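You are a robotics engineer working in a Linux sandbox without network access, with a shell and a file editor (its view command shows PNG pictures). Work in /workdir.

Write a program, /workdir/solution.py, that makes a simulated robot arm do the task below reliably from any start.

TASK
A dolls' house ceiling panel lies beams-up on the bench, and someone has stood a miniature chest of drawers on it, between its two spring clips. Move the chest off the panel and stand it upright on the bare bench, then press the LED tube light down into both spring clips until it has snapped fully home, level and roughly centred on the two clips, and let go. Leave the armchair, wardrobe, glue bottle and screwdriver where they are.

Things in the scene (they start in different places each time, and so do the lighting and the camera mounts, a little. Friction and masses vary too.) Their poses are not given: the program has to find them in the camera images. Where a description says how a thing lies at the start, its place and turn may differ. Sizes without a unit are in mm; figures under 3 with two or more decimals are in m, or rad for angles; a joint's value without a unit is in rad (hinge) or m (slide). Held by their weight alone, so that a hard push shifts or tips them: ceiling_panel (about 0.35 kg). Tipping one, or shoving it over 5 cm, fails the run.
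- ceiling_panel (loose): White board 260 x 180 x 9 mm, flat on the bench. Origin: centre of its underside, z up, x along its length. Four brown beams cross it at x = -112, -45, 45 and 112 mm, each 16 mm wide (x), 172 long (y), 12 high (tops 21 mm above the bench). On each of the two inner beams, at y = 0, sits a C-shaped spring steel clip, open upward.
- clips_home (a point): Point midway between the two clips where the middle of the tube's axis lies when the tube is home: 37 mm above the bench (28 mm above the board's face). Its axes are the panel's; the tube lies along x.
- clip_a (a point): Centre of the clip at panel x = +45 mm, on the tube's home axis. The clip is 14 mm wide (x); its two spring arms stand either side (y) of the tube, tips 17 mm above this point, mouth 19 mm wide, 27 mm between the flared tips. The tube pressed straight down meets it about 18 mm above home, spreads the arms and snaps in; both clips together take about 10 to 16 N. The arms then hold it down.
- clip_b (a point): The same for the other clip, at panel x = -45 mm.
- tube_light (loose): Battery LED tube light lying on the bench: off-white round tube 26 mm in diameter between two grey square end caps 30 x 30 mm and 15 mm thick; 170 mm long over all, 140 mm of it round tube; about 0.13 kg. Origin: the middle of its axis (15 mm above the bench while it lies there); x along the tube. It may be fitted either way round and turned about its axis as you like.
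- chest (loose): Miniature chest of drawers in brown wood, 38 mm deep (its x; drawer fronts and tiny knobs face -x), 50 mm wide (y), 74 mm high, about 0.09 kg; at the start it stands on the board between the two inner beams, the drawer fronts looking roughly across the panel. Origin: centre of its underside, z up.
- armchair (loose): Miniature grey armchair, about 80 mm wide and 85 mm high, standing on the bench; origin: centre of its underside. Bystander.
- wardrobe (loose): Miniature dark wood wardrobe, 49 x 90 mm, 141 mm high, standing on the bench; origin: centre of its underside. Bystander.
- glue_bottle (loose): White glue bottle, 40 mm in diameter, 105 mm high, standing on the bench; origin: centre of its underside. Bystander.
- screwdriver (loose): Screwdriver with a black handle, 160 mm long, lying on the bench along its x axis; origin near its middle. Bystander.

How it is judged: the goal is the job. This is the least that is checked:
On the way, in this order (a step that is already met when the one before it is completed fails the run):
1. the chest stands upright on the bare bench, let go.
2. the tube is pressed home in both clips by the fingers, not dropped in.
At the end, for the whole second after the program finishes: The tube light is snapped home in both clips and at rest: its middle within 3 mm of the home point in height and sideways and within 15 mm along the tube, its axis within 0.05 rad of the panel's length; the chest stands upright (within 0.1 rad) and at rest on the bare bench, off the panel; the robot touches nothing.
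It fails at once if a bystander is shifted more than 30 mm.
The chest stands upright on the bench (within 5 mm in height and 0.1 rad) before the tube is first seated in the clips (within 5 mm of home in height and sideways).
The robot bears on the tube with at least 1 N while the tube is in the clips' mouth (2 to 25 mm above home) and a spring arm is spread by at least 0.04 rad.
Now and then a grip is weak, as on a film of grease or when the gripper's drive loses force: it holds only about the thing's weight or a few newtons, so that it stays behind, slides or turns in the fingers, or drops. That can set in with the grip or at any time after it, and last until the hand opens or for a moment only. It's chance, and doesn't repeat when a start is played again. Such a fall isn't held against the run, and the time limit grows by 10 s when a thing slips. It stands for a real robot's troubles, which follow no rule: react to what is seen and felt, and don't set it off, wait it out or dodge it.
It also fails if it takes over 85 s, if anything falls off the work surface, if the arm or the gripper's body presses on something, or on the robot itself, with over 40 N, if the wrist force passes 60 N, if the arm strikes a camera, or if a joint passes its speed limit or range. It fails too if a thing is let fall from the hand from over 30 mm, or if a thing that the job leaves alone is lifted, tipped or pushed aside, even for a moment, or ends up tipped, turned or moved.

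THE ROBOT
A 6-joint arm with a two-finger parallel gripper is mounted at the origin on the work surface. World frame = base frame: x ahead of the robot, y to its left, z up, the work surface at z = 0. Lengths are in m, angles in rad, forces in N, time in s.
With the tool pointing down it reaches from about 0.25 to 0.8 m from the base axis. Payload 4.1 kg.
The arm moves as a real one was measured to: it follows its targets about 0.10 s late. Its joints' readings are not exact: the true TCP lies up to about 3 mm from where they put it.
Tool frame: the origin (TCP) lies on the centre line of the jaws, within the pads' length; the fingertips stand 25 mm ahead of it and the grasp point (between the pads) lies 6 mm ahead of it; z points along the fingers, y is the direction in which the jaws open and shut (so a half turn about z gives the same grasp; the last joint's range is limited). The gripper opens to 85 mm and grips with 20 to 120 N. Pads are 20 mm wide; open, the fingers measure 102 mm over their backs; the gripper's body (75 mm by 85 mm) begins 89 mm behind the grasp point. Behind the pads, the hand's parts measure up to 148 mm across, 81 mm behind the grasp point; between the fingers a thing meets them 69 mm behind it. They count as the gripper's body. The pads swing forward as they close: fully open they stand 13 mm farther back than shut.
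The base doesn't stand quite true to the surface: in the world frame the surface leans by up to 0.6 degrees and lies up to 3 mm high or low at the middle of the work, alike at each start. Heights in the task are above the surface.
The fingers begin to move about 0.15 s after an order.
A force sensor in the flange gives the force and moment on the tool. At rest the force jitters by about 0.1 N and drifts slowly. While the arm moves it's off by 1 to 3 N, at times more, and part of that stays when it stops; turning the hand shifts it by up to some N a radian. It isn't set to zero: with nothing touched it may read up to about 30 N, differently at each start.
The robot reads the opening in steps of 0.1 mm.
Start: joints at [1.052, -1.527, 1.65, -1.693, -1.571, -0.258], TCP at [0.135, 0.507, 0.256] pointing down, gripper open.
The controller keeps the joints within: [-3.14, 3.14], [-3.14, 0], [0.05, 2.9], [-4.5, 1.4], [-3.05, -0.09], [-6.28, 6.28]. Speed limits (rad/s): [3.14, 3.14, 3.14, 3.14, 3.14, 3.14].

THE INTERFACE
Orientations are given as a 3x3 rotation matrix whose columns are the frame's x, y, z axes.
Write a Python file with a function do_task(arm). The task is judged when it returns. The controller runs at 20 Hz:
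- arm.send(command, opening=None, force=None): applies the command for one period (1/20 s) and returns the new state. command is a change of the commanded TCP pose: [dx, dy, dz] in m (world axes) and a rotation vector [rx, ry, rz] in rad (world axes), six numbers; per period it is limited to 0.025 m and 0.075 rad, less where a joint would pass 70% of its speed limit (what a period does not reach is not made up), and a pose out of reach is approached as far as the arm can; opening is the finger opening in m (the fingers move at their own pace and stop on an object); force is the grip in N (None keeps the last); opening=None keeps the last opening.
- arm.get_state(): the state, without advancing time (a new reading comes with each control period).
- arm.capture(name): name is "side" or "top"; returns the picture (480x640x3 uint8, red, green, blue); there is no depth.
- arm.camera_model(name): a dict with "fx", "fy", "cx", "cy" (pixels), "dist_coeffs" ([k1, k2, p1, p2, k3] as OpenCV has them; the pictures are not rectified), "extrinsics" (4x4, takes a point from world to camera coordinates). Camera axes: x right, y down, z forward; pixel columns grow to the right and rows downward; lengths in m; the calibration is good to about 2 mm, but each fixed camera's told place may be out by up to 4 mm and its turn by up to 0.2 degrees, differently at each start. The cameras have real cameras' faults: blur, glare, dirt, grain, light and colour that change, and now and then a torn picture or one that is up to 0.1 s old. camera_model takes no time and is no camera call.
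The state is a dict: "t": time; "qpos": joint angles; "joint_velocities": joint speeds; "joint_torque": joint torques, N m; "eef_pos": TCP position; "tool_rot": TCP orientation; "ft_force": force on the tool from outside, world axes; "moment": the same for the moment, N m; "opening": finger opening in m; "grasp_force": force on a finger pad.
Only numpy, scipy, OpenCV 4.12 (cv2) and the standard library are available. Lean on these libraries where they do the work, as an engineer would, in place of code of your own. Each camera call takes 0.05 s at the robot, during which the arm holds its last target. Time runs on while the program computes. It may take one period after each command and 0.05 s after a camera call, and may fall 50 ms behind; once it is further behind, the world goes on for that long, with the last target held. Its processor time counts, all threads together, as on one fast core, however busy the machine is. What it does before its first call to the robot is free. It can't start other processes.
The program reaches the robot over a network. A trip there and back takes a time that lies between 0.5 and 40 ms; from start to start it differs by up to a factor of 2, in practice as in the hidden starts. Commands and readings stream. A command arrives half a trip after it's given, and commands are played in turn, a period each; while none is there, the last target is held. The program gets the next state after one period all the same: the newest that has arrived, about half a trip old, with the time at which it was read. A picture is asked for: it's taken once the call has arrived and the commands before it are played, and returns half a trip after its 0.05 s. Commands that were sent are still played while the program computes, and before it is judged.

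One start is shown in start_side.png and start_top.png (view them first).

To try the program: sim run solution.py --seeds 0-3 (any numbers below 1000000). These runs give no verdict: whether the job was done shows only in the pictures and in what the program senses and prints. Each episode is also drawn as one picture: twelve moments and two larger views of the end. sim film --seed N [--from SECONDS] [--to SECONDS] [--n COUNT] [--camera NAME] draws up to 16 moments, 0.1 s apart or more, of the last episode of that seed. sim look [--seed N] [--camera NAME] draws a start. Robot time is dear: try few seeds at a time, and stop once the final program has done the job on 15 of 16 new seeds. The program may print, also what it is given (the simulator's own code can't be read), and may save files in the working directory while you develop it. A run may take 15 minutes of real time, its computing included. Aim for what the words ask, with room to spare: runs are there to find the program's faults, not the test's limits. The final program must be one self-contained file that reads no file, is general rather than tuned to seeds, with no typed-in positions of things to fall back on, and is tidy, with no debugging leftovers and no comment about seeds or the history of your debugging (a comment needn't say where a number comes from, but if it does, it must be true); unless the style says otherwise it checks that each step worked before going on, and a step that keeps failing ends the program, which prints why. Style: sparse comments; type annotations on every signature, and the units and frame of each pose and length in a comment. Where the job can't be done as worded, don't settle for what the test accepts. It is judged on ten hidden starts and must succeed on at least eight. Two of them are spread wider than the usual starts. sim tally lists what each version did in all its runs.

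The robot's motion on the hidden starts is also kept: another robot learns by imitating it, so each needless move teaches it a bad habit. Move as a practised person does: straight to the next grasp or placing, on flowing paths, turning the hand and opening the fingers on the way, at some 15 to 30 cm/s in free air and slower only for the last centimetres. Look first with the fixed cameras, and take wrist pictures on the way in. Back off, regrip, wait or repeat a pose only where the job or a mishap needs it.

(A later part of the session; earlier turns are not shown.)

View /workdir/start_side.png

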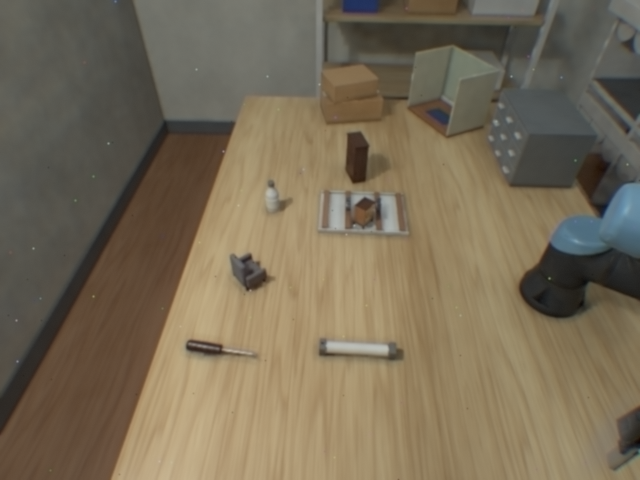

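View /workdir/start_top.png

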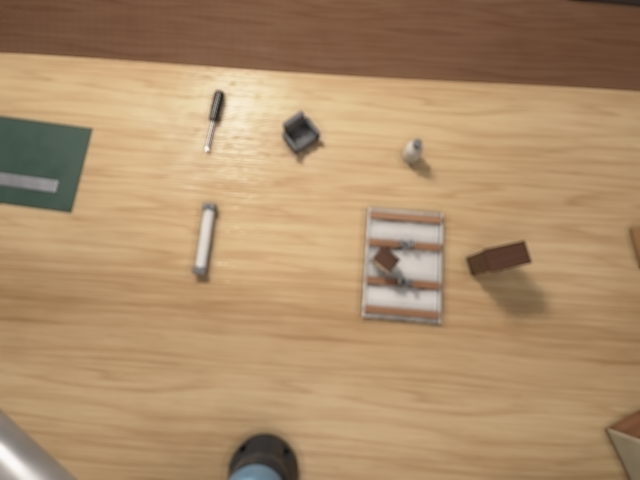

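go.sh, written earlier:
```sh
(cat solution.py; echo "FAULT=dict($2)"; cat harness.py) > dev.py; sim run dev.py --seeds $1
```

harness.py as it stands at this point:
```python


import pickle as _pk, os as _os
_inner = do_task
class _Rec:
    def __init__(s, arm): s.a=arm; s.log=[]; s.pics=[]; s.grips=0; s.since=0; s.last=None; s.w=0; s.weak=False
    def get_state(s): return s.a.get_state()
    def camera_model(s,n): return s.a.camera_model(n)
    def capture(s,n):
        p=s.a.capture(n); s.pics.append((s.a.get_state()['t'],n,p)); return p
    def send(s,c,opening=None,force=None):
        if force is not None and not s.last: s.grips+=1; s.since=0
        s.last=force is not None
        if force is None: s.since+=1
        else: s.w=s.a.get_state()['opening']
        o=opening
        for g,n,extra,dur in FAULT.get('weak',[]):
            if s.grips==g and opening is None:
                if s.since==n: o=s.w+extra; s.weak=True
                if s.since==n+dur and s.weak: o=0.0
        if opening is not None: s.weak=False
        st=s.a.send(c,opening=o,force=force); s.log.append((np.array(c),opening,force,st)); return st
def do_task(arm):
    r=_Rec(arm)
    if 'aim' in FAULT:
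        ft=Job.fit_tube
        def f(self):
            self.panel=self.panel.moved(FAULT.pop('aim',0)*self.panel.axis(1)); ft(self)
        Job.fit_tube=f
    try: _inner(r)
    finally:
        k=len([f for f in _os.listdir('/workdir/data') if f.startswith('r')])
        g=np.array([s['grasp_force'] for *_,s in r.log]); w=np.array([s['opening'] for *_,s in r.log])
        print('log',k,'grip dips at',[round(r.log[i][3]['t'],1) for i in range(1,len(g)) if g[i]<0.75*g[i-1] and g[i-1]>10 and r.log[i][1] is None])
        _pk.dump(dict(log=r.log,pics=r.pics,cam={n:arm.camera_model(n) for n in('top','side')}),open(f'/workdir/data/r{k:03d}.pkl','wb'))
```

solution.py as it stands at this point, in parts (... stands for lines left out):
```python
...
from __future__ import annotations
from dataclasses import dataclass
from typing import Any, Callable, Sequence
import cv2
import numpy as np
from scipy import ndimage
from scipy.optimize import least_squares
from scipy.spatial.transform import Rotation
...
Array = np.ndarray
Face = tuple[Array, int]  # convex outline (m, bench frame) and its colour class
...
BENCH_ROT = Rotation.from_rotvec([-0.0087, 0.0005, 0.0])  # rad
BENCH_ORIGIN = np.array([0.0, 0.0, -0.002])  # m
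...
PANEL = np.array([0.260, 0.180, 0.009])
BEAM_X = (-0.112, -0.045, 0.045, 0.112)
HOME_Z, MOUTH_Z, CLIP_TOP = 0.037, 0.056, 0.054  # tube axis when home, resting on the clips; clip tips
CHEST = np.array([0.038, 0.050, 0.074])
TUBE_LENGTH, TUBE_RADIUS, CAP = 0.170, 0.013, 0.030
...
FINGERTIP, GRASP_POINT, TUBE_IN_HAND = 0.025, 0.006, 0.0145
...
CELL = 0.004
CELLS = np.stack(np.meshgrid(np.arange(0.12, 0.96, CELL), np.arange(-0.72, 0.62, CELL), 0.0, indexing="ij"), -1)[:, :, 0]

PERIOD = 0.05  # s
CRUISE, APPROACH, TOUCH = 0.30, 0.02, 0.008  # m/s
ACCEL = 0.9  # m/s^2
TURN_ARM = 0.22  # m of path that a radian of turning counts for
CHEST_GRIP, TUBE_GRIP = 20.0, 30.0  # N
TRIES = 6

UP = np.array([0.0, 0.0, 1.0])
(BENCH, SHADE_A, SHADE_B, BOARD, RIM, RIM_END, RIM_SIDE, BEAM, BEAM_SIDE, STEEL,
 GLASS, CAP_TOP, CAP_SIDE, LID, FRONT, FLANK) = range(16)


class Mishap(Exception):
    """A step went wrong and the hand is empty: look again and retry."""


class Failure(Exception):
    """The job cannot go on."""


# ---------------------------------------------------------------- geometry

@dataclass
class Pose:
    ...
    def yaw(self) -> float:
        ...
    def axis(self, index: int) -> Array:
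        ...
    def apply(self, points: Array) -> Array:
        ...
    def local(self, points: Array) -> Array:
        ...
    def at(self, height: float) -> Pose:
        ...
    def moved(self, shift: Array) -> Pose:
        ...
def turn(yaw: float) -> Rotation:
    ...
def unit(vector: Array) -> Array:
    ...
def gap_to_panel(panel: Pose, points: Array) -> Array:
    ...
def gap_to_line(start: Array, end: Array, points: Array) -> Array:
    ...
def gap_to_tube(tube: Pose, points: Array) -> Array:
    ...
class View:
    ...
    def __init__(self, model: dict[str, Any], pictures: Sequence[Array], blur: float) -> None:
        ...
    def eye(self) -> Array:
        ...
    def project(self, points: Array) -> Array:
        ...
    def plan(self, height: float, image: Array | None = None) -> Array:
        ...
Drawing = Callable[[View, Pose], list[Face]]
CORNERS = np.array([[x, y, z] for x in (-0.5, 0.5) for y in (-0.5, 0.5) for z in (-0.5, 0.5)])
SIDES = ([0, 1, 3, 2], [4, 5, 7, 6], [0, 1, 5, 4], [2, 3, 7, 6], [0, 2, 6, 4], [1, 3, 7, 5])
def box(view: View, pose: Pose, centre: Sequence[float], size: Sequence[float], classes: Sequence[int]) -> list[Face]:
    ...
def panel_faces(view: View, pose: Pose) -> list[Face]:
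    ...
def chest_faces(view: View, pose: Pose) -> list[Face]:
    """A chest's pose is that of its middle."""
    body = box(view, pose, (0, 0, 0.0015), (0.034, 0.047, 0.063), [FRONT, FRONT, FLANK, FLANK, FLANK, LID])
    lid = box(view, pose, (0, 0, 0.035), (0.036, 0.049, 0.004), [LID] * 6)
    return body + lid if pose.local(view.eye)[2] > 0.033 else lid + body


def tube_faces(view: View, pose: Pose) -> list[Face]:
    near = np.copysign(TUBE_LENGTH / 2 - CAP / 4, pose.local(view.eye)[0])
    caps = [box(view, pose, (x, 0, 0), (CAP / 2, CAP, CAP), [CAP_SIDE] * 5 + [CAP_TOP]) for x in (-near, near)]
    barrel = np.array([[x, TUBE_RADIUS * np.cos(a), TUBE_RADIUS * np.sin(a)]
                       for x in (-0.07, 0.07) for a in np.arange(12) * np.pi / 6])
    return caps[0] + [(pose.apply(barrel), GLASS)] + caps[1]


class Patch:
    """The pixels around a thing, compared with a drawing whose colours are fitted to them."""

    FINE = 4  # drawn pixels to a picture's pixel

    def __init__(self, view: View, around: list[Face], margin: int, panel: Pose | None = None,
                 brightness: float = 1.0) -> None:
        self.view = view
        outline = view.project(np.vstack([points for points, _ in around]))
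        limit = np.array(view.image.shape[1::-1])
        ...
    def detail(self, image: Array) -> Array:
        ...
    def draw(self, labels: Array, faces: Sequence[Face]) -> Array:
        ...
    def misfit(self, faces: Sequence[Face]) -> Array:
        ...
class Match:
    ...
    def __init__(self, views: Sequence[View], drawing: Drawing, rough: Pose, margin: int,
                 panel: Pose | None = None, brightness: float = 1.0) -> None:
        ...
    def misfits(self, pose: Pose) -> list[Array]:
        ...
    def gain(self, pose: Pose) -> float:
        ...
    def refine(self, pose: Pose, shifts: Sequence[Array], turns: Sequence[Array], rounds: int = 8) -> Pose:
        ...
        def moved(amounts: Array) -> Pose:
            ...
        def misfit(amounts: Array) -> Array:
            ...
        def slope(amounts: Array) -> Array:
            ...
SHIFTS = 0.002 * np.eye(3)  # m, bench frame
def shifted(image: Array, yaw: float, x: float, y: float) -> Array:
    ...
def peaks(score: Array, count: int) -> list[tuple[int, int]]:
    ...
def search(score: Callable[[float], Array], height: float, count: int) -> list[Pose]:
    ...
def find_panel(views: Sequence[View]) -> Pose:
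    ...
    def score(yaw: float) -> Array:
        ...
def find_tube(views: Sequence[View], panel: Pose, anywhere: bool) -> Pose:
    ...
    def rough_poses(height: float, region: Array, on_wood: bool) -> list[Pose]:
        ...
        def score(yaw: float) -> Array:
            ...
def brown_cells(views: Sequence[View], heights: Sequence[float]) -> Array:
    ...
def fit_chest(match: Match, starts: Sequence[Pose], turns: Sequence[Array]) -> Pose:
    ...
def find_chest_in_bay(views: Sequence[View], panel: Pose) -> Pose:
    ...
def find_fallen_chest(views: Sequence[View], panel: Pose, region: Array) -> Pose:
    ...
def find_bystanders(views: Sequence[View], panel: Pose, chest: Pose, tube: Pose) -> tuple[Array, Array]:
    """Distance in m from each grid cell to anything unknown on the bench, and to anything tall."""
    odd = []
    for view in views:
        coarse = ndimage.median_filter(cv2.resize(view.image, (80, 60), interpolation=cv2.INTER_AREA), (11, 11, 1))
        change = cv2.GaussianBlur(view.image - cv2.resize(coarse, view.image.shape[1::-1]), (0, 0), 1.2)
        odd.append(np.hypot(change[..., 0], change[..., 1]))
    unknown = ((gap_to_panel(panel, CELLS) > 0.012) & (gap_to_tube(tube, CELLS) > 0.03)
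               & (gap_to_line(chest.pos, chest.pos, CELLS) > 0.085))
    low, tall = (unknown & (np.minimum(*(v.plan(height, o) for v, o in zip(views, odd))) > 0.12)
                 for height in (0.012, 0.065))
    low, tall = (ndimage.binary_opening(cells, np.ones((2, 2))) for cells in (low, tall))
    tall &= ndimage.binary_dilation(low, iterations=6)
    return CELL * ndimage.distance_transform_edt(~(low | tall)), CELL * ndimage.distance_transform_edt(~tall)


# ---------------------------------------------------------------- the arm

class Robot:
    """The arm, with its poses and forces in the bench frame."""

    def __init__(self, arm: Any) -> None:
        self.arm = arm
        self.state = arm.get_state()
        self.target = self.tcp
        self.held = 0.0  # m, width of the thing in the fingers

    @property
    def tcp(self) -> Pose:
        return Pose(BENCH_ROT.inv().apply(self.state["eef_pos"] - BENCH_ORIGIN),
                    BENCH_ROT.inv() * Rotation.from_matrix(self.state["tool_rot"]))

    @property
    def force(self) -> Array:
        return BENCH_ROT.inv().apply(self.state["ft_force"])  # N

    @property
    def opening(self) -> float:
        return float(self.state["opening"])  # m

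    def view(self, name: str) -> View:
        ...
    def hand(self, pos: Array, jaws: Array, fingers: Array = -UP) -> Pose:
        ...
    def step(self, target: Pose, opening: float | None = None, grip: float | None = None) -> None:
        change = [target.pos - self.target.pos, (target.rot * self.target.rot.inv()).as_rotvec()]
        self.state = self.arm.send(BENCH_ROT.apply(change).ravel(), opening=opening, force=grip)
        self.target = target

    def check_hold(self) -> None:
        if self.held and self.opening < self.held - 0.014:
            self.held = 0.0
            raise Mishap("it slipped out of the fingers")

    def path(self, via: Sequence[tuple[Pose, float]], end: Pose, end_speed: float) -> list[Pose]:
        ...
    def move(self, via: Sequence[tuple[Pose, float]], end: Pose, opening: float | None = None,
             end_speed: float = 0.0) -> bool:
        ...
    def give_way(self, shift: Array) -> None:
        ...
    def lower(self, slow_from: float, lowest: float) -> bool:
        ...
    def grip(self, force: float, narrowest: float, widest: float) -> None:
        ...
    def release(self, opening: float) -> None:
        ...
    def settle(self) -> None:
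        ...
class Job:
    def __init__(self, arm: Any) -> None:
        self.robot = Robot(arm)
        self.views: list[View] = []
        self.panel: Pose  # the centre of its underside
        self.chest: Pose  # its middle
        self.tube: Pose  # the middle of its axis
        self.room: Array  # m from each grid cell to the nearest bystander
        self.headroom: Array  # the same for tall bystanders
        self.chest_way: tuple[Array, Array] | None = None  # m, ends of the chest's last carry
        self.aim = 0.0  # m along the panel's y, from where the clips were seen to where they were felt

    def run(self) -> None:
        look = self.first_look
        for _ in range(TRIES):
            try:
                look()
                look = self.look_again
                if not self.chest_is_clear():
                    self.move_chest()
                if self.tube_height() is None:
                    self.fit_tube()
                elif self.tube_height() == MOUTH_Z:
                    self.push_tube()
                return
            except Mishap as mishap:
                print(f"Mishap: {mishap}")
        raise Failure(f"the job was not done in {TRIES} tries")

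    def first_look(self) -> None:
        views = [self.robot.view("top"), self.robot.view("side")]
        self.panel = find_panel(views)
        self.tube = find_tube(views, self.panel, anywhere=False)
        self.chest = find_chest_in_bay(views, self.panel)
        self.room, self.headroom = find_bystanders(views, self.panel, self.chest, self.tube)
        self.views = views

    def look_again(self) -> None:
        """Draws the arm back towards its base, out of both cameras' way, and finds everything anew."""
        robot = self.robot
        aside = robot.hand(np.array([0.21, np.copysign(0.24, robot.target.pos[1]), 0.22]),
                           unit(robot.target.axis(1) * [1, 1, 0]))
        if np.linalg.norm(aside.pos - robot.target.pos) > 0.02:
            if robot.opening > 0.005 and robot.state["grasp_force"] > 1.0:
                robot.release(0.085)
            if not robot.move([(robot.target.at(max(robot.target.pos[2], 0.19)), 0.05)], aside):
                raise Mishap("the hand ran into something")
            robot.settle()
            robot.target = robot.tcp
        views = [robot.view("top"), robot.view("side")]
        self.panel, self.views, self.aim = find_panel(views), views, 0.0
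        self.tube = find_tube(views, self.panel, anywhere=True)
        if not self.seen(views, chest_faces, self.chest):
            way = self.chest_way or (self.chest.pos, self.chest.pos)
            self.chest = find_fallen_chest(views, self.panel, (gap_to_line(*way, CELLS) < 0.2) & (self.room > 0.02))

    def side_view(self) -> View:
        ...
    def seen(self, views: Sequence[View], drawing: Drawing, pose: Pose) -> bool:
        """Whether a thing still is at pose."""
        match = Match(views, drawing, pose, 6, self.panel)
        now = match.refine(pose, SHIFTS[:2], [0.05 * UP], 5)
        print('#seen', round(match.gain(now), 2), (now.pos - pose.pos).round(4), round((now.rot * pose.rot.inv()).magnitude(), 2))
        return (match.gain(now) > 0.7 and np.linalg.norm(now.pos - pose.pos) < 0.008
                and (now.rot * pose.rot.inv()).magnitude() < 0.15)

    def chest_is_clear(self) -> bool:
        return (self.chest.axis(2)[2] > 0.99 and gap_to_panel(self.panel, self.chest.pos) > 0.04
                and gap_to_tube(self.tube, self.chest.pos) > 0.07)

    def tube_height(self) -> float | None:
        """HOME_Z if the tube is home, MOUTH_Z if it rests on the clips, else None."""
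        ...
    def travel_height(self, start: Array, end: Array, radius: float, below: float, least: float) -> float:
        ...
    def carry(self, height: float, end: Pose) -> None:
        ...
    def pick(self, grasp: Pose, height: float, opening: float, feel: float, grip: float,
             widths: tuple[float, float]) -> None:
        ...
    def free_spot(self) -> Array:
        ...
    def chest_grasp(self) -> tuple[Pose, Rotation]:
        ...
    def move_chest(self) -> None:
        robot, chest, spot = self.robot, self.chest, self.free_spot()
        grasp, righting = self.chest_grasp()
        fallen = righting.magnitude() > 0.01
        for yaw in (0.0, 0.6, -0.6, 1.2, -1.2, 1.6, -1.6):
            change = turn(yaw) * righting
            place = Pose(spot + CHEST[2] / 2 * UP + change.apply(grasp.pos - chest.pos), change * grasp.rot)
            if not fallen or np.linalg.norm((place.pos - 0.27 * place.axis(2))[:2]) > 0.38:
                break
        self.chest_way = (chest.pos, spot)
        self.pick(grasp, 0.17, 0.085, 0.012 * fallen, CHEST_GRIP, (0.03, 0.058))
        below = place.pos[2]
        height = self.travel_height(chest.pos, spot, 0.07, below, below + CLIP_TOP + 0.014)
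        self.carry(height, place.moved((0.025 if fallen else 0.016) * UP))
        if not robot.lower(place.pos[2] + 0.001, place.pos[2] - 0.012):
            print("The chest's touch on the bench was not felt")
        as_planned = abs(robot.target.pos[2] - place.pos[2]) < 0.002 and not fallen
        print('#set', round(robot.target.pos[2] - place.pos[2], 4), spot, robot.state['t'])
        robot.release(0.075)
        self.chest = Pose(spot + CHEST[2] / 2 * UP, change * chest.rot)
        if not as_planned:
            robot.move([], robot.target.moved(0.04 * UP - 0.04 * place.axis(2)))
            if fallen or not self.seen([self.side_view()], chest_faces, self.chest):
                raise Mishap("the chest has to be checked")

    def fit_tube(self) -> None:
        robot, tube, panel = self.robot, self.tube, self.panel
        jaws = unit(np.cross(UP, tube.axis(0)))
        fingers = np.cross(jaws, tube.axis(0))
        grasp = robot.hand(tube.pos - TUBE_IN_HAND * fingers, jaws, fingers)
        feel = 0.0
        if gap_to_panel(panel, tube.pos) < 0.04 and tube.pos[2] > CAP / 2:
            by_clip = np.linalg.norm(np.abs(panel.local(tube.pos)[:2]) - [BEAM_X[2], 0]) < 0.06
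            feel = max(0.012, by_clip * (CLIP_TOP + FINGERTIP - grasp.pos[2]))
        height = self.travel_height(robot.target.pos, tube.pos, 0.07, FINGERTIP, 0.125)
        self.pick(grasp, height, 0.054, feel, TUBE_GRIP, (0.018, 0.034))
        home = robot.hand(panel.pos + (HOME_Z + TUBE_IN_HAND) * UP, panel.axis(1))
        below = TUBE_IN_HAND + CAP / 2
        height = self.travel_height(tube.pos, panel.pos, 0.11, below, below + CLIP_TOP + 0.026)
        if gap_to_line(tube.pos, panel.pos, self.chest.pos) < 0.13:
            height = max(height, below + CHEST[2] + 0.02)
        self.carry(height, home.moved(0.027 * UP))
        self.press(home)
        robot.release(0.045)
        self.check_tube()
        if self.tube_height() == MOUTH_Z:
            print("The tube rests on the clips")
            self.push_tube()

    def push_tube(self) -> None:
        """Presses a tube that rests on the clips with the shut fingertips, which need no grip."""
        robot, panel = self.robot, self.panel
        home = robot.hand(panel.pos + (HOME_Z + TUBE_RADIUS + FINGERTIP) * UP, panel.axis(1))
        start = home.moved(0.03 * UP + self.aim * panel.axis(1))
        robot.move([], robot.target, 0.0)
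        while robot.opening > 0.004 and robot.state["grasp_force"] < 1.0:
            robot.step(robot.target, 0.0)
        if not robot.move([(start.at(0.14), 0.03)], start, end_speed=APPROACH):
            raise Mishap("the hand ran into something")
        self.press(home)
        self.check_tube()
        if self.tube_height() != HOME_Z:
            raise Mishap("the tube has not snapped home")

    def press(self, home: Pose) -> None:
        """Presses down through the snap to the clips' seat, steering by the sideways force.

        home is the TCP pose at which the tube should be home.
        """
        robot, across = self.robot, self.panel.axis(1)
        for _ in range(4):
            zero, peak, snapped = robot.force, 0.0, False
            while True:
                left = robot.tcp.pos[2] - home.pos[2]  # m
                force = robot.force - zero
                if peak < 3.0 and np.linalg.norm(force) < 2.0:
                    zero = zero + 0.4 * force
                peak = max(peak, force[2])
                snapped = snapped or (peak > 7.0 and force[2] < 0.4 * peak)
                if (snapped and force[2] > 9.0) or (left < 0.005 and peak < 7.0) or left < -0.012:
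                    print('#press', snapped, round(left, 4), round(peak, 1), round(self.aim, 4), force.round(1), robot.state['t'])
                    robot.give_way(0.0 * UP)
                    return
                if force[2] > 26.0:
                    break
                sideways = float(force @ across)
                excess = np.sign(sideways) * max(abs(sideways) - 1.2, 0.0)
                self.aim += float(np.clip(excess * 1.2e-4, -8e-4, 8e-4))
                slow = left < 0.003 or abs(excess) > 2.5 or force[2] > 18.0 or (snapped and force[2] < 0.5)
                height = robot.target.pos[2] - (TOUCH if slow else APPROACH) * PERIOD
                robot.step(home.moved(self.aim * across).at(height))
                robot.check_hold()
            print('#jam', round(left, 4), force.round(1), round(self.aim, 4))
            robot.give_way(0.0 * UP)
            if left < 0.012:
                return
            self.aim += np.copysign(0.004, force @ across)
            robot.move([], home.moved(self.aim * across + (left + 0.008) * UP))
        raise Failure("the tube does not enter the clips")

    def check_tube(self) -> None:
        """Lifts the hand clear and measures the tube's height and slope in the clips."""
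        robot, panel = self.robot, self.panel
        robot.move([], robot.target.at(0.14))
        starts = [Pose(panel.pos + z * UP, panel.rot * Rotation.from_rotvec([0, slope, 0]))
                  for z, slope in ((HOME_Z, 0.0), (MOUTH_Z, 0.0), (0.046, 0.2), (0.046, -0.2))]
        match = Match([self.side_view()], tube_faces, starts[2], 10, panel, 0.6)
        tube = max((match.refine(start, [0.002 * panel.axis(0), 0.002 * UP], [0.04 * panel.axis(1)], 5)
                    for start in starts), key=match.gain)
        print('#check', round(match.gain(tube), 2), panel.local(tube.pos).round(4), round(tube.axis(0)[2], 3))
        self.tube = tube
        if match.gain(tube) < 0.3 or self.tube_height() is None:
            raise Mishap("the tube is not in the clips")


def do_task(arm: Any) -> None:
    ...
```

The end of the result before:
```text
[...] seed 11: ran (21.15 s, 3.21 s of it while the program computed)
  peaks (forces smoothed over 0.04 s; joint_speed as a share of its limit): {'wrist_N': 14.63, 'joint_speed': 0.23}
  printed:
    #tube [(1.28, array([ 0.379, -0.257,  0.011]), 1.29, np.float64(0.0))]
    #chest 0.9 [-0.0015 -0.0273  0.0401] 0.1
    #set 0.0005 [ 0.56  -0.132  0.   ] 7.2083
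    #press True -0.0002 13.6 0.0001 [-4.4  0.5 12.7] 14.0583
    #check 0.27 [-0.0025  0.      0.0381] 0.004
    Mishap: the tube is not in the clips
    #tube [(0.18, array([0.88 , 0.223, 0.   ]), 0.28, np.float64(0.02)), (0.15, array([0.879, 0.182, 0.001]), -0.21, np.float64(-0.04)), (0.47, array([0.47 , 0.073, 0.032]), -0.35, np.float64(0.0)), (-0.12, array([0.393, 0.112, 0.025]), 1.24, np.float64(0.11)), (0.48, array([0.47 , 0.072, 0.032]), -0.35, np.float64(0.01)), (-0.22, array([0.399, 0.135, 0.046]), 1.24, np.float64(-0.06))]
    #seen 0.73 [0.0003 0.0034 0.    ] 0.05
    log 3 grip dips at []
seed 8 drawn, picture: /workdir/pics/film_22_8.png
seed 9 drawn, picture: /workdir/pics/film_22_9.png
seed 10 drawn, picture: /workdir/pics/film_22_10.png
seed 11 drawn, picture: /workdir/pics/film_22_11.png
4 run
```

```bash
cd /workdir; ls data; python3 - <<'E'
import pickle,cv2,numpy as np
from solution import *
rows=[]
for k in (2,3,4):
    d=pickle.load(open(f'data/r{k:03d}.pkl','rb')); P=d['pics']
    V=[View(d['cam'][n],[p for _,m,p in P[:6] if m==n],1.3) for n in('top','side')]
    p=find_panel(V); u=V[1].project(p.pos[None])[0].astype(int)
    i=[i for i in range(6,len(P),3) if P[i][1]=='side' and P[i][0]>13][0]
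    im=np.mean([q[2] for q in P[i:i+3]],0).astype(np.uint8)
    rows.append(cv2.resize(im[u[1]-70:u[1]+50,u[0]-65:u[0]+65,::-1],None,fx=4.5,fy=4.5,interpolation=cv2.INTER_CUBIC))
cv2.imwrite('z.png',np.hstack(rows))
for c,o,f,s in d['log']:
    if 4.3<s['t']<5.9: print(round(s['t'],2),s['eef_pos'].round(4),s['ft_force'].round(1),o,round(s['opening'],4),round(s['grasp_force'],1))
E
```

View /workdir/z.png

```text
probe.pkl
r000.pkl
r001.pkl
r002.pkl
r003.pkl
r004.pkl
s00.pkl
s01.pkl
s02.pkl
s03.pkl
s04.pkl
s05.pkl
s06.pkl
s07.pkl
s08.pkl
s09.pkl
s10.pkl
s11.pkl
4.34 [0.4787 0.0274 0.0826] [ 4.2 10.9  4.8] 0.085 0.085 0.0
4.39 [0.4786 0.0273 0.0797] [ 4.5 10.7  5.2] 0.085 0.085 0.0
4.44 [0.4787 0.0273 0.0781] [ 4.3 10.3  4.6] 0.0 0.085 0.0
4.49 [0.4787 0.0273 0.077 ] [ 4.5 11.1  4.9] 0.0 0.085 0.0
4.54 [0.4787 0.0273 0.0766] [ 4.5 10.6  5.1] 0.0 0.085 0.0
4.59 [0.4788 0.0273 0.0765] [ 4.5 10.4  4.7] 0.0 0.0815 0.0
4.64 [0.4788 0.0273 0.0765] [ 4.2 11.1  5.4] 0.0 0.0742 0.0
4.69 [0.4788 0.0273 0.0765] [ 4.3 10.6  5.1] 0.0 0.0666 0.0
4.74 [0.4788 0.0273 0.0765] [ 4.2 10.9  5. ] 0.0 0.0592 0.0
4.79 [0.4788 0.0273 0.0765] [ 4.3 10.6  5.5] 0.0 0.0516 0.0
4.84 [0.479  0.0272 0.0767] [ 4.6 10.6  6.7] 0.0 0.049 22.5
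4.89 [0.479  0.0272 0.0767] [ 4.5 10.4  7.6] 0.0 0.049 22.7
4.94 [0.479  0.0272 0.0767] [ 4.8 10.8  7.3] None 0.049 22.6
4.99 [0.4787 0.0273 0.077 ] [ 3.8 11.1  3.4] None 0.049 22.3
5.04 [0.4786 0.0273 0.0783] [ 4.2 10.   3.2] None 0.049 22.3
5.09 [0.4785 0.0274 0.0812] [ 4.7 10.8  2.2] None 0.049 22.3
5.14 [0.4785 0.0274 0.0862] [ 2.7 10.3  2.5] None 0.0494 10.9
5.19 [0.4785 0.0275 0.0933] [ 3.3 11.8  1.8] None 0.0494 9.4
5.24 [0.4786 0.0275 0.1023] [ 4.2 11.3  4.2] None 0.0494 6.0
5.29 [0.4783 0.0271 0.112 ] [ 5.3 10.5  5.1] None 0.0396 0.0
5.34 [0.4769 0.0261 0.1206] [ 5.9 11.2  5.5] None 0.0276 0.0
5.39 [0.4739 0.024  0.1271] [ 5. 11.  5.] None 0.0155 0.0
5.44 [0.4712 0.0223 0.1315] [ 4.1 10.   4.7] None 0.0034 0.0
5.49 [0.4699 0.0215 0.1345] [ 4.1 11.4  4. ] None 0.0001 0.0
5.54 [0.4692 0.0213 0.1381] [ 4.3 10.7  3.3] None 0.0 0.0
5.59 [0.4687 0.0216 0.1435] [ 4.5 11.6  4.6] None 0.0 0.0
5.64 [0.4678 0.0223 0.1509] [ 5.3 11.8  4.3] None 0.0 0.0
5.69 [0.4659 0.024  0.1599] [ 5.1 10.5  4.8] None 0.0 0.0
5.74 [0.4625 0.0271 0.1691] [ 5.4 10.7  4.6] None 0.0 0.0
5.79 [0.4574 0.0316 0.1772] [5.3 9.6 4.6] None 0.0 0.0
5.84 [0.4504 0.0376 0.1836] [5.8 9.4 5.2] None 0.0 0.0
5.89 [0.4416 0.0453 0.1882] [ 5.9 11.   5.4] None 0.0 0.0
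```

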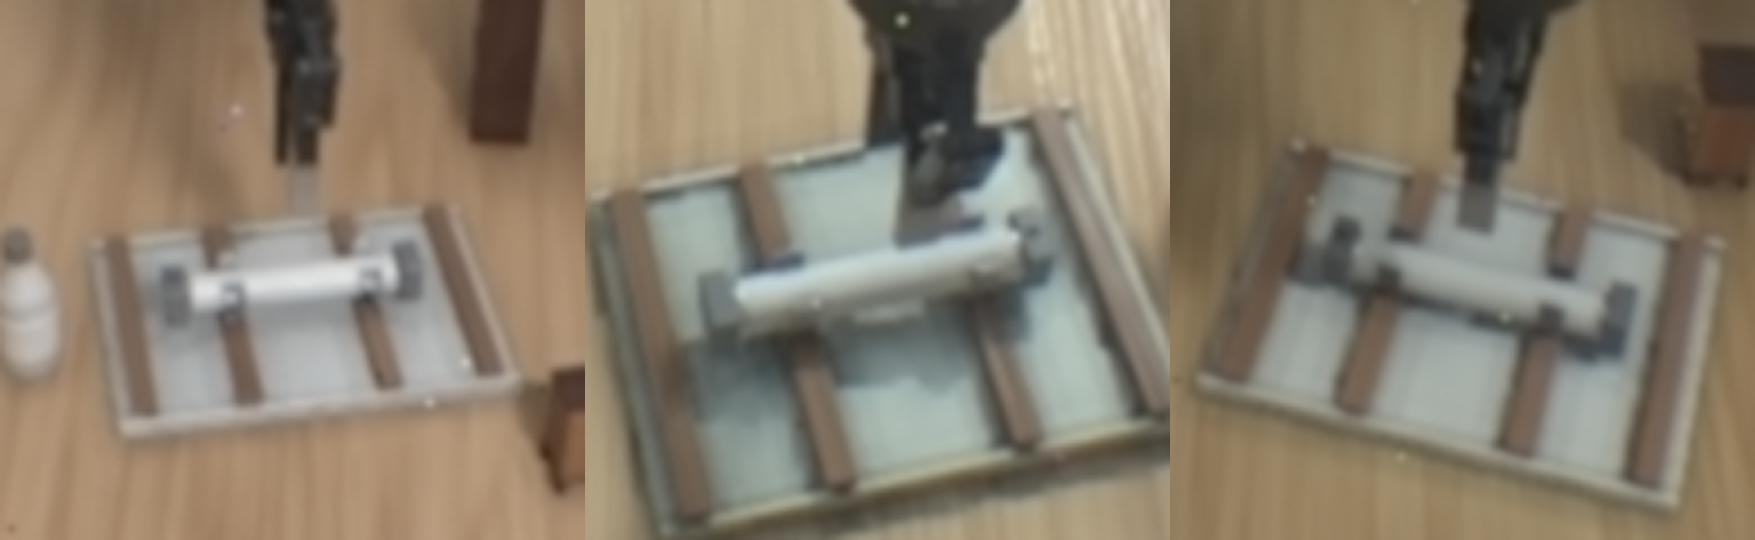

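```bash
cd /workdir; python3 - <<'E'
s=open('solution.py').read()
def rep(a,b):
    global s
    assert s.count(a)==1,a
    s=s.replace(a,b)
rep(""" GLASS, CAP_TOP, CAP_SIDE, LID, FRONT, FLANK) = range(16)""",""" BARREL, BARREL_LEFT, BARREL_RIGHT, CAP_TOP, CAP_SIDE, LID, FRONT, FLANK) = range(18)""")
a=s.index("def tube_faces"); b=s.index("class Patch")
s=s[:a]+'''def tube_faces(view: View, pose: Pose) -> list[Face]:
    eye = pose.local(view.eye)
    near = np.copysign(TUBE_LENGTH / 2 - CAP / 4, eye[0])
    caps = [box(view, pose, (x, 0, 0), (CAP / 2, CAP, CAP), [CAP_SIDE] * 5 + [CAP_TOP]) for x in (-near, near)]
    strips = []
    for first, last, colour in ((-1.57, -0.45, BARREL_RIGHT), (0.45, 1.57, BARREL_LEFT), (-0.45, 0.45, BARREL)):
        angles = np.arctan2(eye[2], eye[1]) + np.linspace(first, last, 3)
        strip = [[x, TUBE_RADIUS * np.cos(a), TUBE_RADIUS * np.sin(a)] for x in (-0.07, 0.07) for a in angles]
        strips.append((pose.apply(np.array(strip)), colour))
    return caps[0] + strips + caps[1]


'''+s[b:]
rep('''class Failure(Exception):''','''class Slip(Mishap):
    """The thing in the hand slid out of the fingers."""


class Failure(Exception):''')
rep('''            raise Mishap("it slipped out of the fingers")''','''            for share in (0.6, 0.3):
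                self.arm.send(self.command * share)
            raise Slip("it slipped out of the fingers")''')
rep('''            for share in (0.6, 0.3):
                self.arm.send(self.command * share)
''','''            for _ in range(2):
                self.step(self.target.moved(0.5 * self.stride))
''')
rep("""        self.target = target

""","""        self.target, self.stride = target, change[0]

""")
rep("""        self.held = 0.0  # m, width""","""        self.stride = np.zeros(3)  # m, the target's last shift
        self.held = 0.0  # m, width""")
rep("""                look()
                look = self.look_again
""","""                look()
""")
rep("""                print(f"Mishap: {mishap}")
""","""                print(f"Mishap: {mishap}")
                look = self.glance if isinstance(mishap, Slip) else self.look_again if self.views else self.first_look
""")
rep('''    def look_again(self)''','''    def glance(self) -> None:
        """After a slip: if the thing merely stayed behind, it can be gripped again at once."""
        lost_tube = self.chest_is_clear()
        self.robot.move([], self.robot.target.at(max(self.robot.target.pos[2], 0.12 if lost_tube else 0.16)), 0.07)
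        if lost_tube and (tube := self.seen([self.side_view()], tube_faces, self.tube)):
            self.tube = tube
        elif not lost_tube and (chest := self.seen([self.side_view()], chest_faces, self.chest)):
            self.chest = chest
        else:
            self.look_again()

    def look_again(self)''')
rep('''        if not self.seen(views, chest_faces, self.chest):
            way = self.chest_way or (self.chest.pos, self.chest.pos)
            self.chest = find_fallen_chest(views, self.panel, (gap_to_line(*way, CELLS) < 0.2) & (self.room > 0.02))
''','''        region = (gap_to_line(self.chest.pos, self.spot, CELLS) < 0.2) & (self.room > 0.02)
        self.chest = self.seen(views, chest_faces, self.chest) or find_fallen_chest(views, self.panel, region)
''')
rep('''        self.chest_way: tuple[Array, Array] | None = None  # m, ends of the chest's last carry
''','''        self.spot: Array  # m, where the chest is to stand
''')
rep("        self.chest_way = (chest.pos, spot)\n","")
rep("        robot, chest, spot = self.robot, self.chest, self.free_spot()\n","        self.spot = self.free_spot()\n        robot, chest, spot = self.robot, self.chest, self.spot\n")
a=s.index("    def seen("); b=s.index("    def chest_is_clear")
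s=s[:a]+'''    def seen(self, views: Sequence[View], drawing: Drawing, pose: Pose) -> Pose | None:
        """The thing's present pose if it is still at about pose, else None."""
        match = Match(views, drawing, pose, 5, self.panel)
        now = match.refine(pose, SHIFTS[:2], [0.05 * UP], 5)
        print('#seen', round(match.gain(now), 2), (now.pos - pose.pos).round(4), round((now.rot * pose.rot.inv()).magnitude(), 2))
        near = np.linalg.norm(now.pos - pose.pos) < 0.01 and (now.rot * pose.rot.inv()).magnitude() < 0.25
        return now if near and match.gain(now) > 0.55 else None

'''+s[b:]
rep("""        self.press(home)
        robot.release(0.045)
        self.check_tube()""","""        felt_home = self.press(home)
        robot.release(0.045)
        self.check_tube(felt_home)""")
rep("""        self.press(home)
        self.check_tube()""","""        self.check_tube(self.press(home))""")
rep("def press(self, home: Pose) -> None:","def press(self, home: Pose) -> bool:")
rep("""        home is the TCP pose at which the tube should be home.""","""        home is the TCP pose at which the tube should be home; True if snap and seat were felt there.""")
rep("""                    robot.give_way(0.0 * UP)
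                    return
""","""                    robot.give_way(0.0 * UP)
                    return snapped and abs(left) < 0.003
""")
rep("""            if left < 0.012:
                return
""","""            if left < 0.012:
                return False
""")
rep("def check_tube(self) -> None:","def check_tube(self, felt_home: bool) -> None:")
rep("robot.move([], robot.target.at(0.14))","robot.move([], robot.target.at(0.16))")
rep("starts[2], 10, panel, 0.6)","starts[2], 7, panel, 0.6)")
rep("""        self.tube = tube
        if match.gain(tube) < 0.3 or self.tube_height() is None:""","""        clearly_seen = match.gain(tube) > 0.25
        self.tube = tube if clearly_seen else starts[0]
        if not (clearly_seen or felt_home) or self.tube_height() is None:""")
rep("""        self.views = views

    def glance""","""        self.spot, self.views = self.chest.pos, views

    def glance""")
open('solution.py','w').write(s)
h=open('harness.py').read()
h=h.replace("k=len([f for f in _os.listdir('/workdir/data') if f.startswith('r')])","k=int(abs(arm.camera_model('top')['extrinsics'][0,3])*1e6)%1000; k=f'{FAULT.get(\"tag\",\"n\")}{k:03d}'").replace("r{k:03d}.pkl","r{k}.pkl")
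open('harness.py','w').write(h)
E
./go.sh 0 "aim=0.007,weak=[(1,0,0.004,14)],tag='a'"; ./go.sh 3 "aim=-0.009,tag='b'"; ./go.sh 5 "weak=[(2,62,0.0022,100)],tag='c'"
```

```text
seed 0: ran (16.56 s, 1.1 s of it while the program computed)
  peaks (forces smoothed over 0.04 s; joint_speed as a share of its limit): {'wrist_N': 13.48, 'joint_speed': 0.25}
  printed:
    #tube [(1.62, array([ 0.641, -0.082,  0.011]), -0.32, np.float64(-0.0))]
    #chest 0.95 [ 0.0042 -0.0294  0.0364] -0.95
    #set 0.0006 [ 0.44  -0.044  0.   ] 7.0833
    #press True 0.0001 14.3 -0.0003 [-4.1  0.9 11.4] 13.5833
    #check 0.6 [ 0.0004 -0.      0.0364] 0.003
    log a462 grip dips at []
seed 0 drawn, picture: /workdir/pics/film_23_0.png
1 run
seed 3: ran (37.72 s, 3.22 s of it while the program computed)
  peaks (forces smoothed over 0.04 s; joint_speed as a share of its limit): {'wrist_N': 30.74, 'joint_speed': 0.25}
  printed:
    #tube [(1.7, array([0.566, 0.18 , 0.017]), 0.58, np.float64(0.0))]
    #chest 0.95 [0.0036 0.0103 0.0477] -1.48
    #set 0.0005 [ 0.412 -0.012  0.   ] 7.75
    #jam 0.0286 [-7.2 -0.7 29.4] 0.0
    #press True -0.003 21.8 -0.0053 [-3.2  1.7 10.8] 16.6
    #check 0.37 [ 0.0003 -0.      0.0446] 0.01
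    The tube rests on the clips
    #press False 0.0041 0.6 -0.0053 [-0.9 -0.1  0.2] 20.7333
    #check 0.37 [ 0.0004 -0.      0.0444] 0.016
    Mishap: the tube has not snapped home
    #tube [(0.16, array([ 0.12 , -0.077,  0.017]), -1.59, np.float64(-0.03)), (0.14, array([0.898, 0.175, 0.001]), -0.83, np.float64(0.07)), (0.84, array([ 0.546, -0.192,  0.032]), 0.06, np.float64(0.0)), (0.24, array([ 0.529, -0.138,  0.025]), 1.19, np.float64(0.14)), (0.91, array([ 0.547, -0.19 ,  0.034]), 0.06, np.float64(-0.0)), (0.12, array([ 0.521, -0.143,  0.042]), 1.07, np.float64(0.03))]
    #seen 0.98 [ 0.     -0.0028  0.    ] 0.02
    #press True -0.0003 13.9 0.0007 [-3.1  2.  11.3] 34.7917
    #check 0.52 [-0.0003 -0.      0.0402] -0.002
    log b494 grip dips at []
seed 3 drawn, picture: /workdir/pics/film_24_3.png
1 run
seed 5: ran (19.08 s, 0.92 s of it while the program computed)
  peaks (forces smoothed over 0.04 s; joint_speed as a share of its limit): {'wrist_N': 12.2, 'joint_speed': 0.4}
  printed:
    #tube [(1.55, array([0.493, 0.094, 0.016]), 0.32, np.float64(0.0))]
    #chest 0.89 [ 0.0007 -0.0216  0.0443] -0.13
    #set 0.0002 [ 0.588 -0.128  0.   ] 7.9417
    #press True -0.0124 13.4 0.0002 [0.5 0.6 7.8] 16.2417
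    #check 0.72 [-0.0012 -0.      0.0385] 0.011
    log c333 grip dips at [14.0]
seed 5 drawn, picture: /workdir/pics/film_25_5.png
1 run
```

```bash
cd /workdir; cat > t7.py <<'E'
import pickle,cv2,numpy as np,sys,glob
from solution import *
for f in sys.argv[2:]:
    d=pickle.load(open(f,'rb')); P=d['pics']
    V=[View(d['cam'][n],[p for _,m,p in P[:6] if m==n],b) for n,b in(('top',1.5),('side',1.1))]
    p=find_panel(V)
    S=[q for q in P if q[1]=='side'][-3:]
    v=View(d['cam']['side'],[q[2] for q in S],1.1); v.trans=V[1].trans
    p2=Match([v],panel_faces,p,5,brightness=.3).refine(p,SHIFTS[:2],[.02*UP])
    print(f,'panel moved',(p.local(p2.pos)*1e3).round(1),round(p2.yaw-p.yaw,3))
    if sys.argv[1]=='v':
        z0=None;n=0
        for c,o,g,s in d['log']:
            q=p.local(BENCH_ROT.inv().apply(s['eef_pos']-BENCH_ORIGIN))
            if np.hypot(*q[:2])<.025 and q[2]<.088 and s['opening']<.03 and n<62:
                if z0 is None: z0=s['ft_force'];m0=s['moment']
                n+=1
                if n%2 or n<14: print(round(s['t'],2),((q-[0,0,.0515])*1e3).round(1),p.rot.inv().apply(s['ft_force']-z0).round(1),p.rot.inv().apply(s['moment']-m0).round(2))
E
python3 t7.py v data/ra462.pkl data/rb494.pkl; python3 t7.py n data/r00[2-4].pkl data/rc*
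```

```text
data/ra462.pkl panel moved [0.4 4.7 0. ] -0.005
11.88 [-0.2  6.9 32.6] [0. 0. 0.] [0. 0. 0.]
11.93 [-0.2  6.9 29.7] [1.2 0.8 0.6] [-0.    0.01  0.01]
11.98 [-0.2  6.9 27.7] [0.5 0.3 1.8] [-0.15  0.02  0.02]
12.03 [ 0.1  6.8 26.5] [-0.2 -2.7  7.2] [-0.88  0.18  0.02]
12.08 [ 0.2  6.8 25.6] [ 0.3 -1.4  4.8] [-0.67  0.    0.02]
12.13 [ 0.   6.9 24.3] [-0.  -0.   1.9] [-0.29  0.05  0.04]
12.18 [-0.   6.7 23.3] [ 0.1 -0.2  2.3] [-0.37  0.05  0.03]
12.23 [-0.   6.6 22.3] [-0.1 -0.   2.5] [-0.35  0.05  0.03]
12.28 [-0.   6.6 21.2] [-0.2 -0.2  2.1] [-0.36  0.05  0.02]
12.33 [-0.   6.6 20.3] [-0.   0.3  2.9] [-0.35  0.03  0.02]
12.38 [-0.   6.6 19.3] [-1.3  0.1  6.6] [-0.34  0.24  0.02]
12.43 [ 0.2  6.7 18.6] [-1.4  0.6 10. ] [-0.17  0.34  0.01]
12.48 [ 0.4  6.8 17.8] [-1.1  0.5 13.6] [-0.24  0.38  0.  ]
12.58 [ 0.7  6.9 16.2] [-0.3  0.5 14.9] [-0.25  0.2   0.01]
12.68 [ 0.7  6.9 14.2] [ 0.2 -0.1 12.6] [-0.24 -0.01  0.02]
12.78 [ 0.6  6.8 12.1] [ 0.1  0.4 11. ] [-0.23 -0.07  0.01]
12.88 [0.5 6.8 9.9] [0.2 0.3 7.7] [-0.2  -0.11  0.  ]
12.98 [0.3 6.7 7.6] [0.7 0.  4.2] [-0.17 -0.15  0.01]
13.08 [0.  6.7 5.3] [1.  0.9 0.9] [-0.11 -0.13  0.01]
13.18 [-0.2  6.6  3.2] [-0.   1.  -1.6] [-0.02 -0.04  0.02]
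13.28 [-0.3  6.6  2. ] [-0.   0.2 -2.1] [-0.03 -0.    0.01]
13.38 [-0.3  6.6  1.2] [-0.   0.7 -2.1] [-0.04  0.02  0.01]
13.48 [-0.3  6.6  0.4] [-1.3  0.8  0.5] [-0.08  0.16  0.  ]
13.58 [0.  6.7 0.1] [-3.7 -0.2 12.2] [-0.42  1.08 -0.  ]
13.68 [0.3 6.8 0.1] [-2.5 -0.  10.7] [-0.37  0.82  0.01]
13.78 [0.2 6.8 0.2] [1.  1.4 2.5] [ 0.1  -0.28  0.03]
data/rb494.pkl panel moved [-0.4 -0.1  0. ] -0.011
12.55 [ 0.  -7.8 35.8] [0. 0. 0.] [0. 0. 0.]
12.6 [-0.1 -8.5 32.1] [0.1 0.5 0.1] [ 0.03 -0.01  0.  ]
12.65 [-0.1 -8.8 29.4] [-2.7  2.1 17.8] [ 0.5   0.94 -0.01]
12.7 [ 0.4 -9.6 28.6] [-7.1  0.5 29.4] [-0.17  2.12 -0.04]
12.75 [  0.8 -10.2  28.3] [-7.5 -1.5 34.8] [-0.6   2.32 -0.03]
12.8 [  0.9 -10.3  28.7] [-1.7  1.6 18.5] [ 0.27  0.56 -0.  ]
12.85 [  0.8 -10.   29.5] [0.4 0.1 3.9] [-0.1  -0.07 -0.08]
12.9 [  0.3 -10.3  30.5] [ 0.6  1.4 -1. ] [ 0.08  0.03 -0.  ]
12.95 [  0.1 -11.   32.1] [ 1.1  1.2 -0.6] [ 0.06 -0.01 -0.01]
13.0 [  0.1 -11.8  33.8] [ 0.2  1.  -0.3] [ 0.03  0.   -0.  ]
13.05 [  0.  -12.4  35.2] [ 0.3  0.9 -0. ] [ 0.05  0.02 -0.01]
13.1 [  0.1 -12.8  35.8] [0.  0.8 0.3] [ 0.05 -0.01 -0.01]
13.15 [  0.1 -12.9  35.5] [ 0.5  0.8 -0.3] [ 0.05 -0.01 -0.01]
13.25 [ -0.  -12.9  33.7] [ 0.   0.6 -0.1] [ 0.06  0.   -0.01]
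13.35 [ -0.1 -12.9  31.7] [0.2 0.4 0.7] [ 0.06 -0.   -0.  ]
13.45 [ -0.1 -12.9  29.7] [0.1 0.8 0.2] [ 0.07  0.   -0.01]
13.55 [  0.3 -13.4  28.3] [-1.6 -1.5 13.1] [-0.65  0.52 -0.01]
13.65 [  0.8 -14.3  27.4] [-1.1 -4.7 22.1] [-1.71  0.64 -0.03]
13.75 [  0.2 -13.9  25.1] [-0.8  0.3  0.9] [ 0.07  0.05 -0.01]
13.85 [  0.  -14.3  23. ] [ 0.  -1.   1.3] [-0.27 -0.   -0.  ]
13.95 [ -0.  -14.4  21. ] [0.  0.2 1. ] [-0.21 -0.02  0.  ]
14.05 [ -0.  -14.4  19. ] [-0.5  0.3  1. ] [-0.2  -0.   -0.01]
14.15 [ -0.  -14.4  17. ] [-0.4 -0.   0.5] [-0.18  0.    0.  ]
14.25 [ -0.1 -14.3  15.5] [0.1 0.3 0.1] [-0.16  0.   -0.01]
14.35 [ -0.1 -14.3  14.6] [ 0.6 -0.1  0.1] [-0.05 -0.    0.01]
14.45 [ -0.1 -14.3  13.8] [ 0.   0.9 -0.1] [ 0.05 -0.   -0.01]
14.55 [ -0.1 -14.2  13. ] [-0.1  0.8  0.1] [ 0.05 -0.01  0.  ]
14.65 [ -0.1 -14.2  12.2] [-0.1  0.5  0.1] [ 0.06  0.01 -0.01]
14.75 [ -0.1 -14.2  11.4] [-0.1  1.4 -0. ] [ 0.06 -0.01 -0.  ]
14.85 [ -0.1 -14.2  10.6] [-0.3  0.6  0.4] [ 0.06 -0.01 -0.  ]
14.95 [ -0.1 -14.2   9.8] [0.1 1.  0.2] [ 0.06 -0.   -0.  ]
15.05 [ -0.1 -14.2   9. ] [-0.4  0.   0. ] [ 0.06 -0.   -0.  ]
15.15 [ -0.1 -14.2   8.2] [0.5 0.9 0.6] [ 0.06 -0.01 -0.01]
15.25 [ -0.1 -14.2   7.4] [0.  1.  0.5] [ 0.06 -0.01  0.  ]
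15.35 [ -0.1 -14.2   6.6] [0.3 0.8 0. ] [ 0.06 -0.01 -0.  ]
15.45 [ -0.1 -14.2   5.8] [-0.1  0.7  0.3] [ 0.05 -0.    0.  ]
15.55 [ -0.1 -14.2   5. ] [ 0.6  0.8 -0.3] [ 0.06 -0.   -0.  ]
data/r002.pkl panel moved [0.2 0.2 0. ] 0.002
data/r003.pkl panel moved [-0.3 -3.5  0. ] -0.001
data/r004.pkl panel moved [ 0.5 -0.5  0. ] -0.001
data/rc333.pkl panel moved [-0.1 -0.5  0. ] -0.004
```

```bash
cd /workdir; python3 - <<'E'
s=open('solution.py').read()
def rep(a,b):
    global s
    assert s.count(a)==1,a
    s=s.replace(a,b)
rep('''    @property
    def opening(self)''','''    @property
    def level_force(self) -> Array:
        """The level force on the fingertips in N as the moment tells it, with less noise than the force."""
        return np.cross(UP, BENCH_ROT.inv().apply(self.state["moment"])) / SENSOR_ARM

    @property
    def opening(self)''')
rep("CHEST_GRIP, TUBE_GRIP =","SENSOR_ARM = 0.25  # m, moment per unit of level force on the fingertips\nCHEST_GRIP, TUBE_GRIP =")
a=s.index("    def press("); b=s.index("    def check_tube")
s=s[:a]+'''    def press(self, home: Pose) -> bool:
        """Presses down through the snap to the clips' seat, following the flared tips sideways.

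        home is the TCP pose at which the tube should be home; True if snap and seat were felt there.
        """
        robot, across = self.robot, self.panel.axis(1)
        for _ in range(4):
            zero, peak, snapped, first_push = None, 0.0, False, 0.0
            while True:
                left = robot.tcp.pos[2] - home.pos[2]  # m
                reading = np.array([robot.force[2], robot.level_force @ across])  # N
                zero = reading if zero is None else zero
                upward, sideways = reading - zero
                if peak < 3.0 and upward < 2.0 and abs(sideways) < 0.3:
                    zero = zero + [0.4, 0.15] * (reading - zero)
                peak = max(peak, upward)
                snapped = snapped or (peak > 7.0 and upward < 0.4 * peak and left < 0.02)
                if (snapped and upward > 9.0) or (left < 0.005 and peak < 7.0) or left < -0.012:
                    print('#press', snapped, round(left, 4), round(peak, 1), round(self.aim, 4), round(upward, 1), robot.state['t'])
                    robot.give_way(np.zeros(3))
                    return snapped and abs(left) < 0.003
                if upward > 25.0:
                    break
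                push = np.sign(sideways) * max(abs(sideways) - 0.4, 0.0) * (left > 0.018)
                first_push = first_push or push
                self.aim += float(np.clip(push * 5e-4, -8e-4, 8e-4))
                slow = left < 0.003 or abs(push) > 0.5 or upward > 18.0 or (snapped and upward < 0.5)
                height = robot.target.pos[2] - (TOUCH if slow else APPROACH) * PERIOD
                robot.step(home.moved(self.aim * across).at(height))
                robot.check_hold()
            print('#jam', round(left, 4), first_push, round(self.aim, 4))
            robot.give_way(np.zeros(3))
            if left < 0.012:
                return False
            self.aim += np.copysign(0.005, first_push)
            robot.move([], home.moved(self.aim * across + (left + 0.006) * UP))
            robot.settle()
        raise Failure("the tube does not enter the clips")

'''+s[b:]
rep("home.moved(0.027 * UP)","home.moved(0.031 * UP)")
rep("""        starts = [Pose(panel.pos + z * UP""","""        view = self.side_view()
        if not felt_home:
            now = Match([view], panel_faces, panel, 5, brightness=0.3).refine(panel, SHIFTS[:2], [0.02 * UP])
            if np.linalg.norm(now.pos - panel.pos) > 0.006:
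                raise Mishap("the panel has shifted")
        starts = [Pose(panel.pos + z * UP""")
rep("Match([self.side_view()], tube_faces, starts[2]","Match([view], tube_faces, starts[2]")
open('solution.py','w').write(s)
E
./go.sh 3 "aim=-0.008,weak=[(1,1,0.004,14)],tag='b'"; ./go.sh 7 "aim=0.006,weak=[(1,22,0.012,6)],tag='d'"; ./go.sh 5 "weak=[(2,66,0.005,100)],tag='c'";  python3 t7.py v data/rb494.pkl | head -24;  python3 t7.py n data/rd*
```

```text
seed 3: ran (27.22 s, 1.32 s of it while the program computed)
  peaks (forces smoothed over 0.04 s; joint_speed as a share of its limit): {'wrist_N': 27.21, 'joint_speed': 0.24}
  printed:
    #tube [(1.7, array([0.566, 0.18 , 0.017]), 0.58, np.float64(0.0))]
    #chest 0.95 [0.0036 0.0103 0.0477] -1.48
    Mishap: it slipped out of the fingers
    #seen 1.18 [-0.0013 -0.0031  0.    ] 0.0
    #set -0.0097 [ 0.412 -0.012  0.   ] 12.7917
    #seen 0.65 [ 0.0012 -0.0006  0.    ] 0.04
    #jam 0.0288 1.4691348051108712 0.0009
    #press True 0.018 10.4 0.0093 10.4 20.1917
    #check 0.94 [-0.0003 -0.      0.0534] 0.011
    The tube rests on the clips
    #press True -0.0007 12.6 0.0093 9.9 24.675
    #check 0.49 [ 0.0005 -0.      0.035 ] -0.026
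    log b494 grip dips at [5.5]
seed 3 drawn, picture: /workdir/pics/film_26_3.png
1 run
seed 7: stopped at 7.12 s: the force at the wrist passed 60 N (7.12 s, 0.9 s of it while the program computed)
  peaks (forces smoothed over 0.04 s; joint_speed as a share of its limit): {'wrist_N': 61.02, 'joint_speed': 0.27}
  printed:
    #tube [(1.61, array([0.404, 0.262, 0.013]), -1.4, np.float64(-0.0))]
    #chest 0.94 [0.0019 0.0047 0.0425] -0.18
seed 7 drawn, picture: /workdir/pics/film_27_7.png
1 run
seed 5: ran (22.75 s, 1.3 s of it while the program computed)
  peaks (forces smoothed over 0.04 s; joint_speed as a share of its limit): {'wrist_N': 12.21, 'joint_speed': 0.4}
  printed:
    #tube [(1.55, array([0.493, 0.094, 0.016]), 0.32, np.float64(0.0))]
    #chest 0.89 [ 0.0007 -0.0216  0.0443] -0.13
    #set 0.0002 [ 0.588 -0.128  0.   ] 7.95
    #press True -0.0122 14.2 0.0011 2.0 16.15
    #check 0.98 [-0.0017  0.      0.051 ] 0.003
    The tube rests on the clips
    #press False 0.005 2.7 0.0011 -0.9 20.2417
    #check 0.67 [-0.0008  0.      0.0377] 0.011
    log c333 grip dips at [14.2]
seed 5 drawn, picture: /workdir/pics/film_28_5.png
1 run
data/rb494.pkl panel moved [ 0.  -6.4  0. ] -0.005
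18.29 [-0.1 -7.3 36. ] [0. 0. 0.] [0. 0. 0.]
18.34 [-0.1 -7.7 33.3] [-0.1 -0.2  0.2] [ 0.03 -0.01  0.  ]
18.39 [-0.2 -7.9 31.4] [-1.  -1.4  0. ] [ 0.04 -0.    0.01]
18.44 [-0.1 -7.9 30.1] [-1.1 -0.2  0.5] [ 0.06  0.01 -0.  ]
18.49 [ 0.  -8.1 29.4] [-3.9  0.4 14.8] [ 0.49  1.07 -0.01]
18.54 [ 0.3 -8.4 29. ] [-5.8 -0.  21.9] [ 0.19  1.59 -0.03]
18.59 [ 0.6 -8.5 28.8] [-6.5 -0.8 26.5] [-0.08  1.84 -0.02]
18.64 [ 0.7 -8.5 28.6] [-8.1 -1.3 29.4] [-0.25  2.27 -0.03]
18.69 [ 0.8 -8.5 29. ] [-3.8  0.7 15.9] [0.31 0.86 0.  ]
18.74 [ 0.8 -8.  29.6] [0.  0.1 5. ] [ 0.19 -0.18 -0.06]
18.79 [ 0.5 -7.1 30.3] [-0.4 -0.7 -0.6] [0.02 0.   0.  ]
18.84 [ 0.2 -5.7 31.3] [-1.3 -0.6 -0.2] [0.06 0.   0.01]
18.89 [ 0.1 -4.3 32.6] [-0.3 -0.8 -0.1] [ 0.06 -0.01 -0.  ]
18.99 [ 0.  -2.5 34.3] [-0.4 -0.8 -0.1] [0.09 0.   0.  ]
19.09 [ 0.  -2.1 34.7] [-0.7 -1.1 -0.2] [ 0.04 -0.   -0.01]
19.19 [-0.  -2.1 33.7] [-0.9 -1.1 -0.2] [ 0.04 -0.01 -0.01]
19.29 [-0.  -2.1 31.8] [-0.5 -1.3 -0.1] [ 0.05 -0.01  0.  ]
19.39 [-0.1 -2.1 29.8] [-0.5 -1.3 -0.1] [ 0.04 -0.01 -0.  ]
19.49 [ 0.1 -2.1 28. ] [-1.7  1.2  9.1] [ 0.73  0.32 -0.  ]
19.59 [ 0.4 -1.8 26.6] [-0.1  1.9  7.8] [ 0.93 -0.08 -0.01]
19.69 [-0.  -0.5 25.1] [-0.2 -0.6  0.4] [0.06 0.01 0.  ]
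19.79 [-0.   0.2 23.6] [-0.1 -1.5  0.5] [ 0.07 -0.02  0.01]
19.89 [-0.   0.4 21.6] [-0.3  0.3  1.6] [ 0.42 -0.05  0.05]
Traceback (most recent call last):
  File "/workdir/t7.py", line 4, in <module>
    d=pickle.load(open(f,'rb')); P=d['pics']
                  ~~~~^^^^^^^^
FileNotFoundError: [Errno 2] No such file or directory: 'data/rd*'
```

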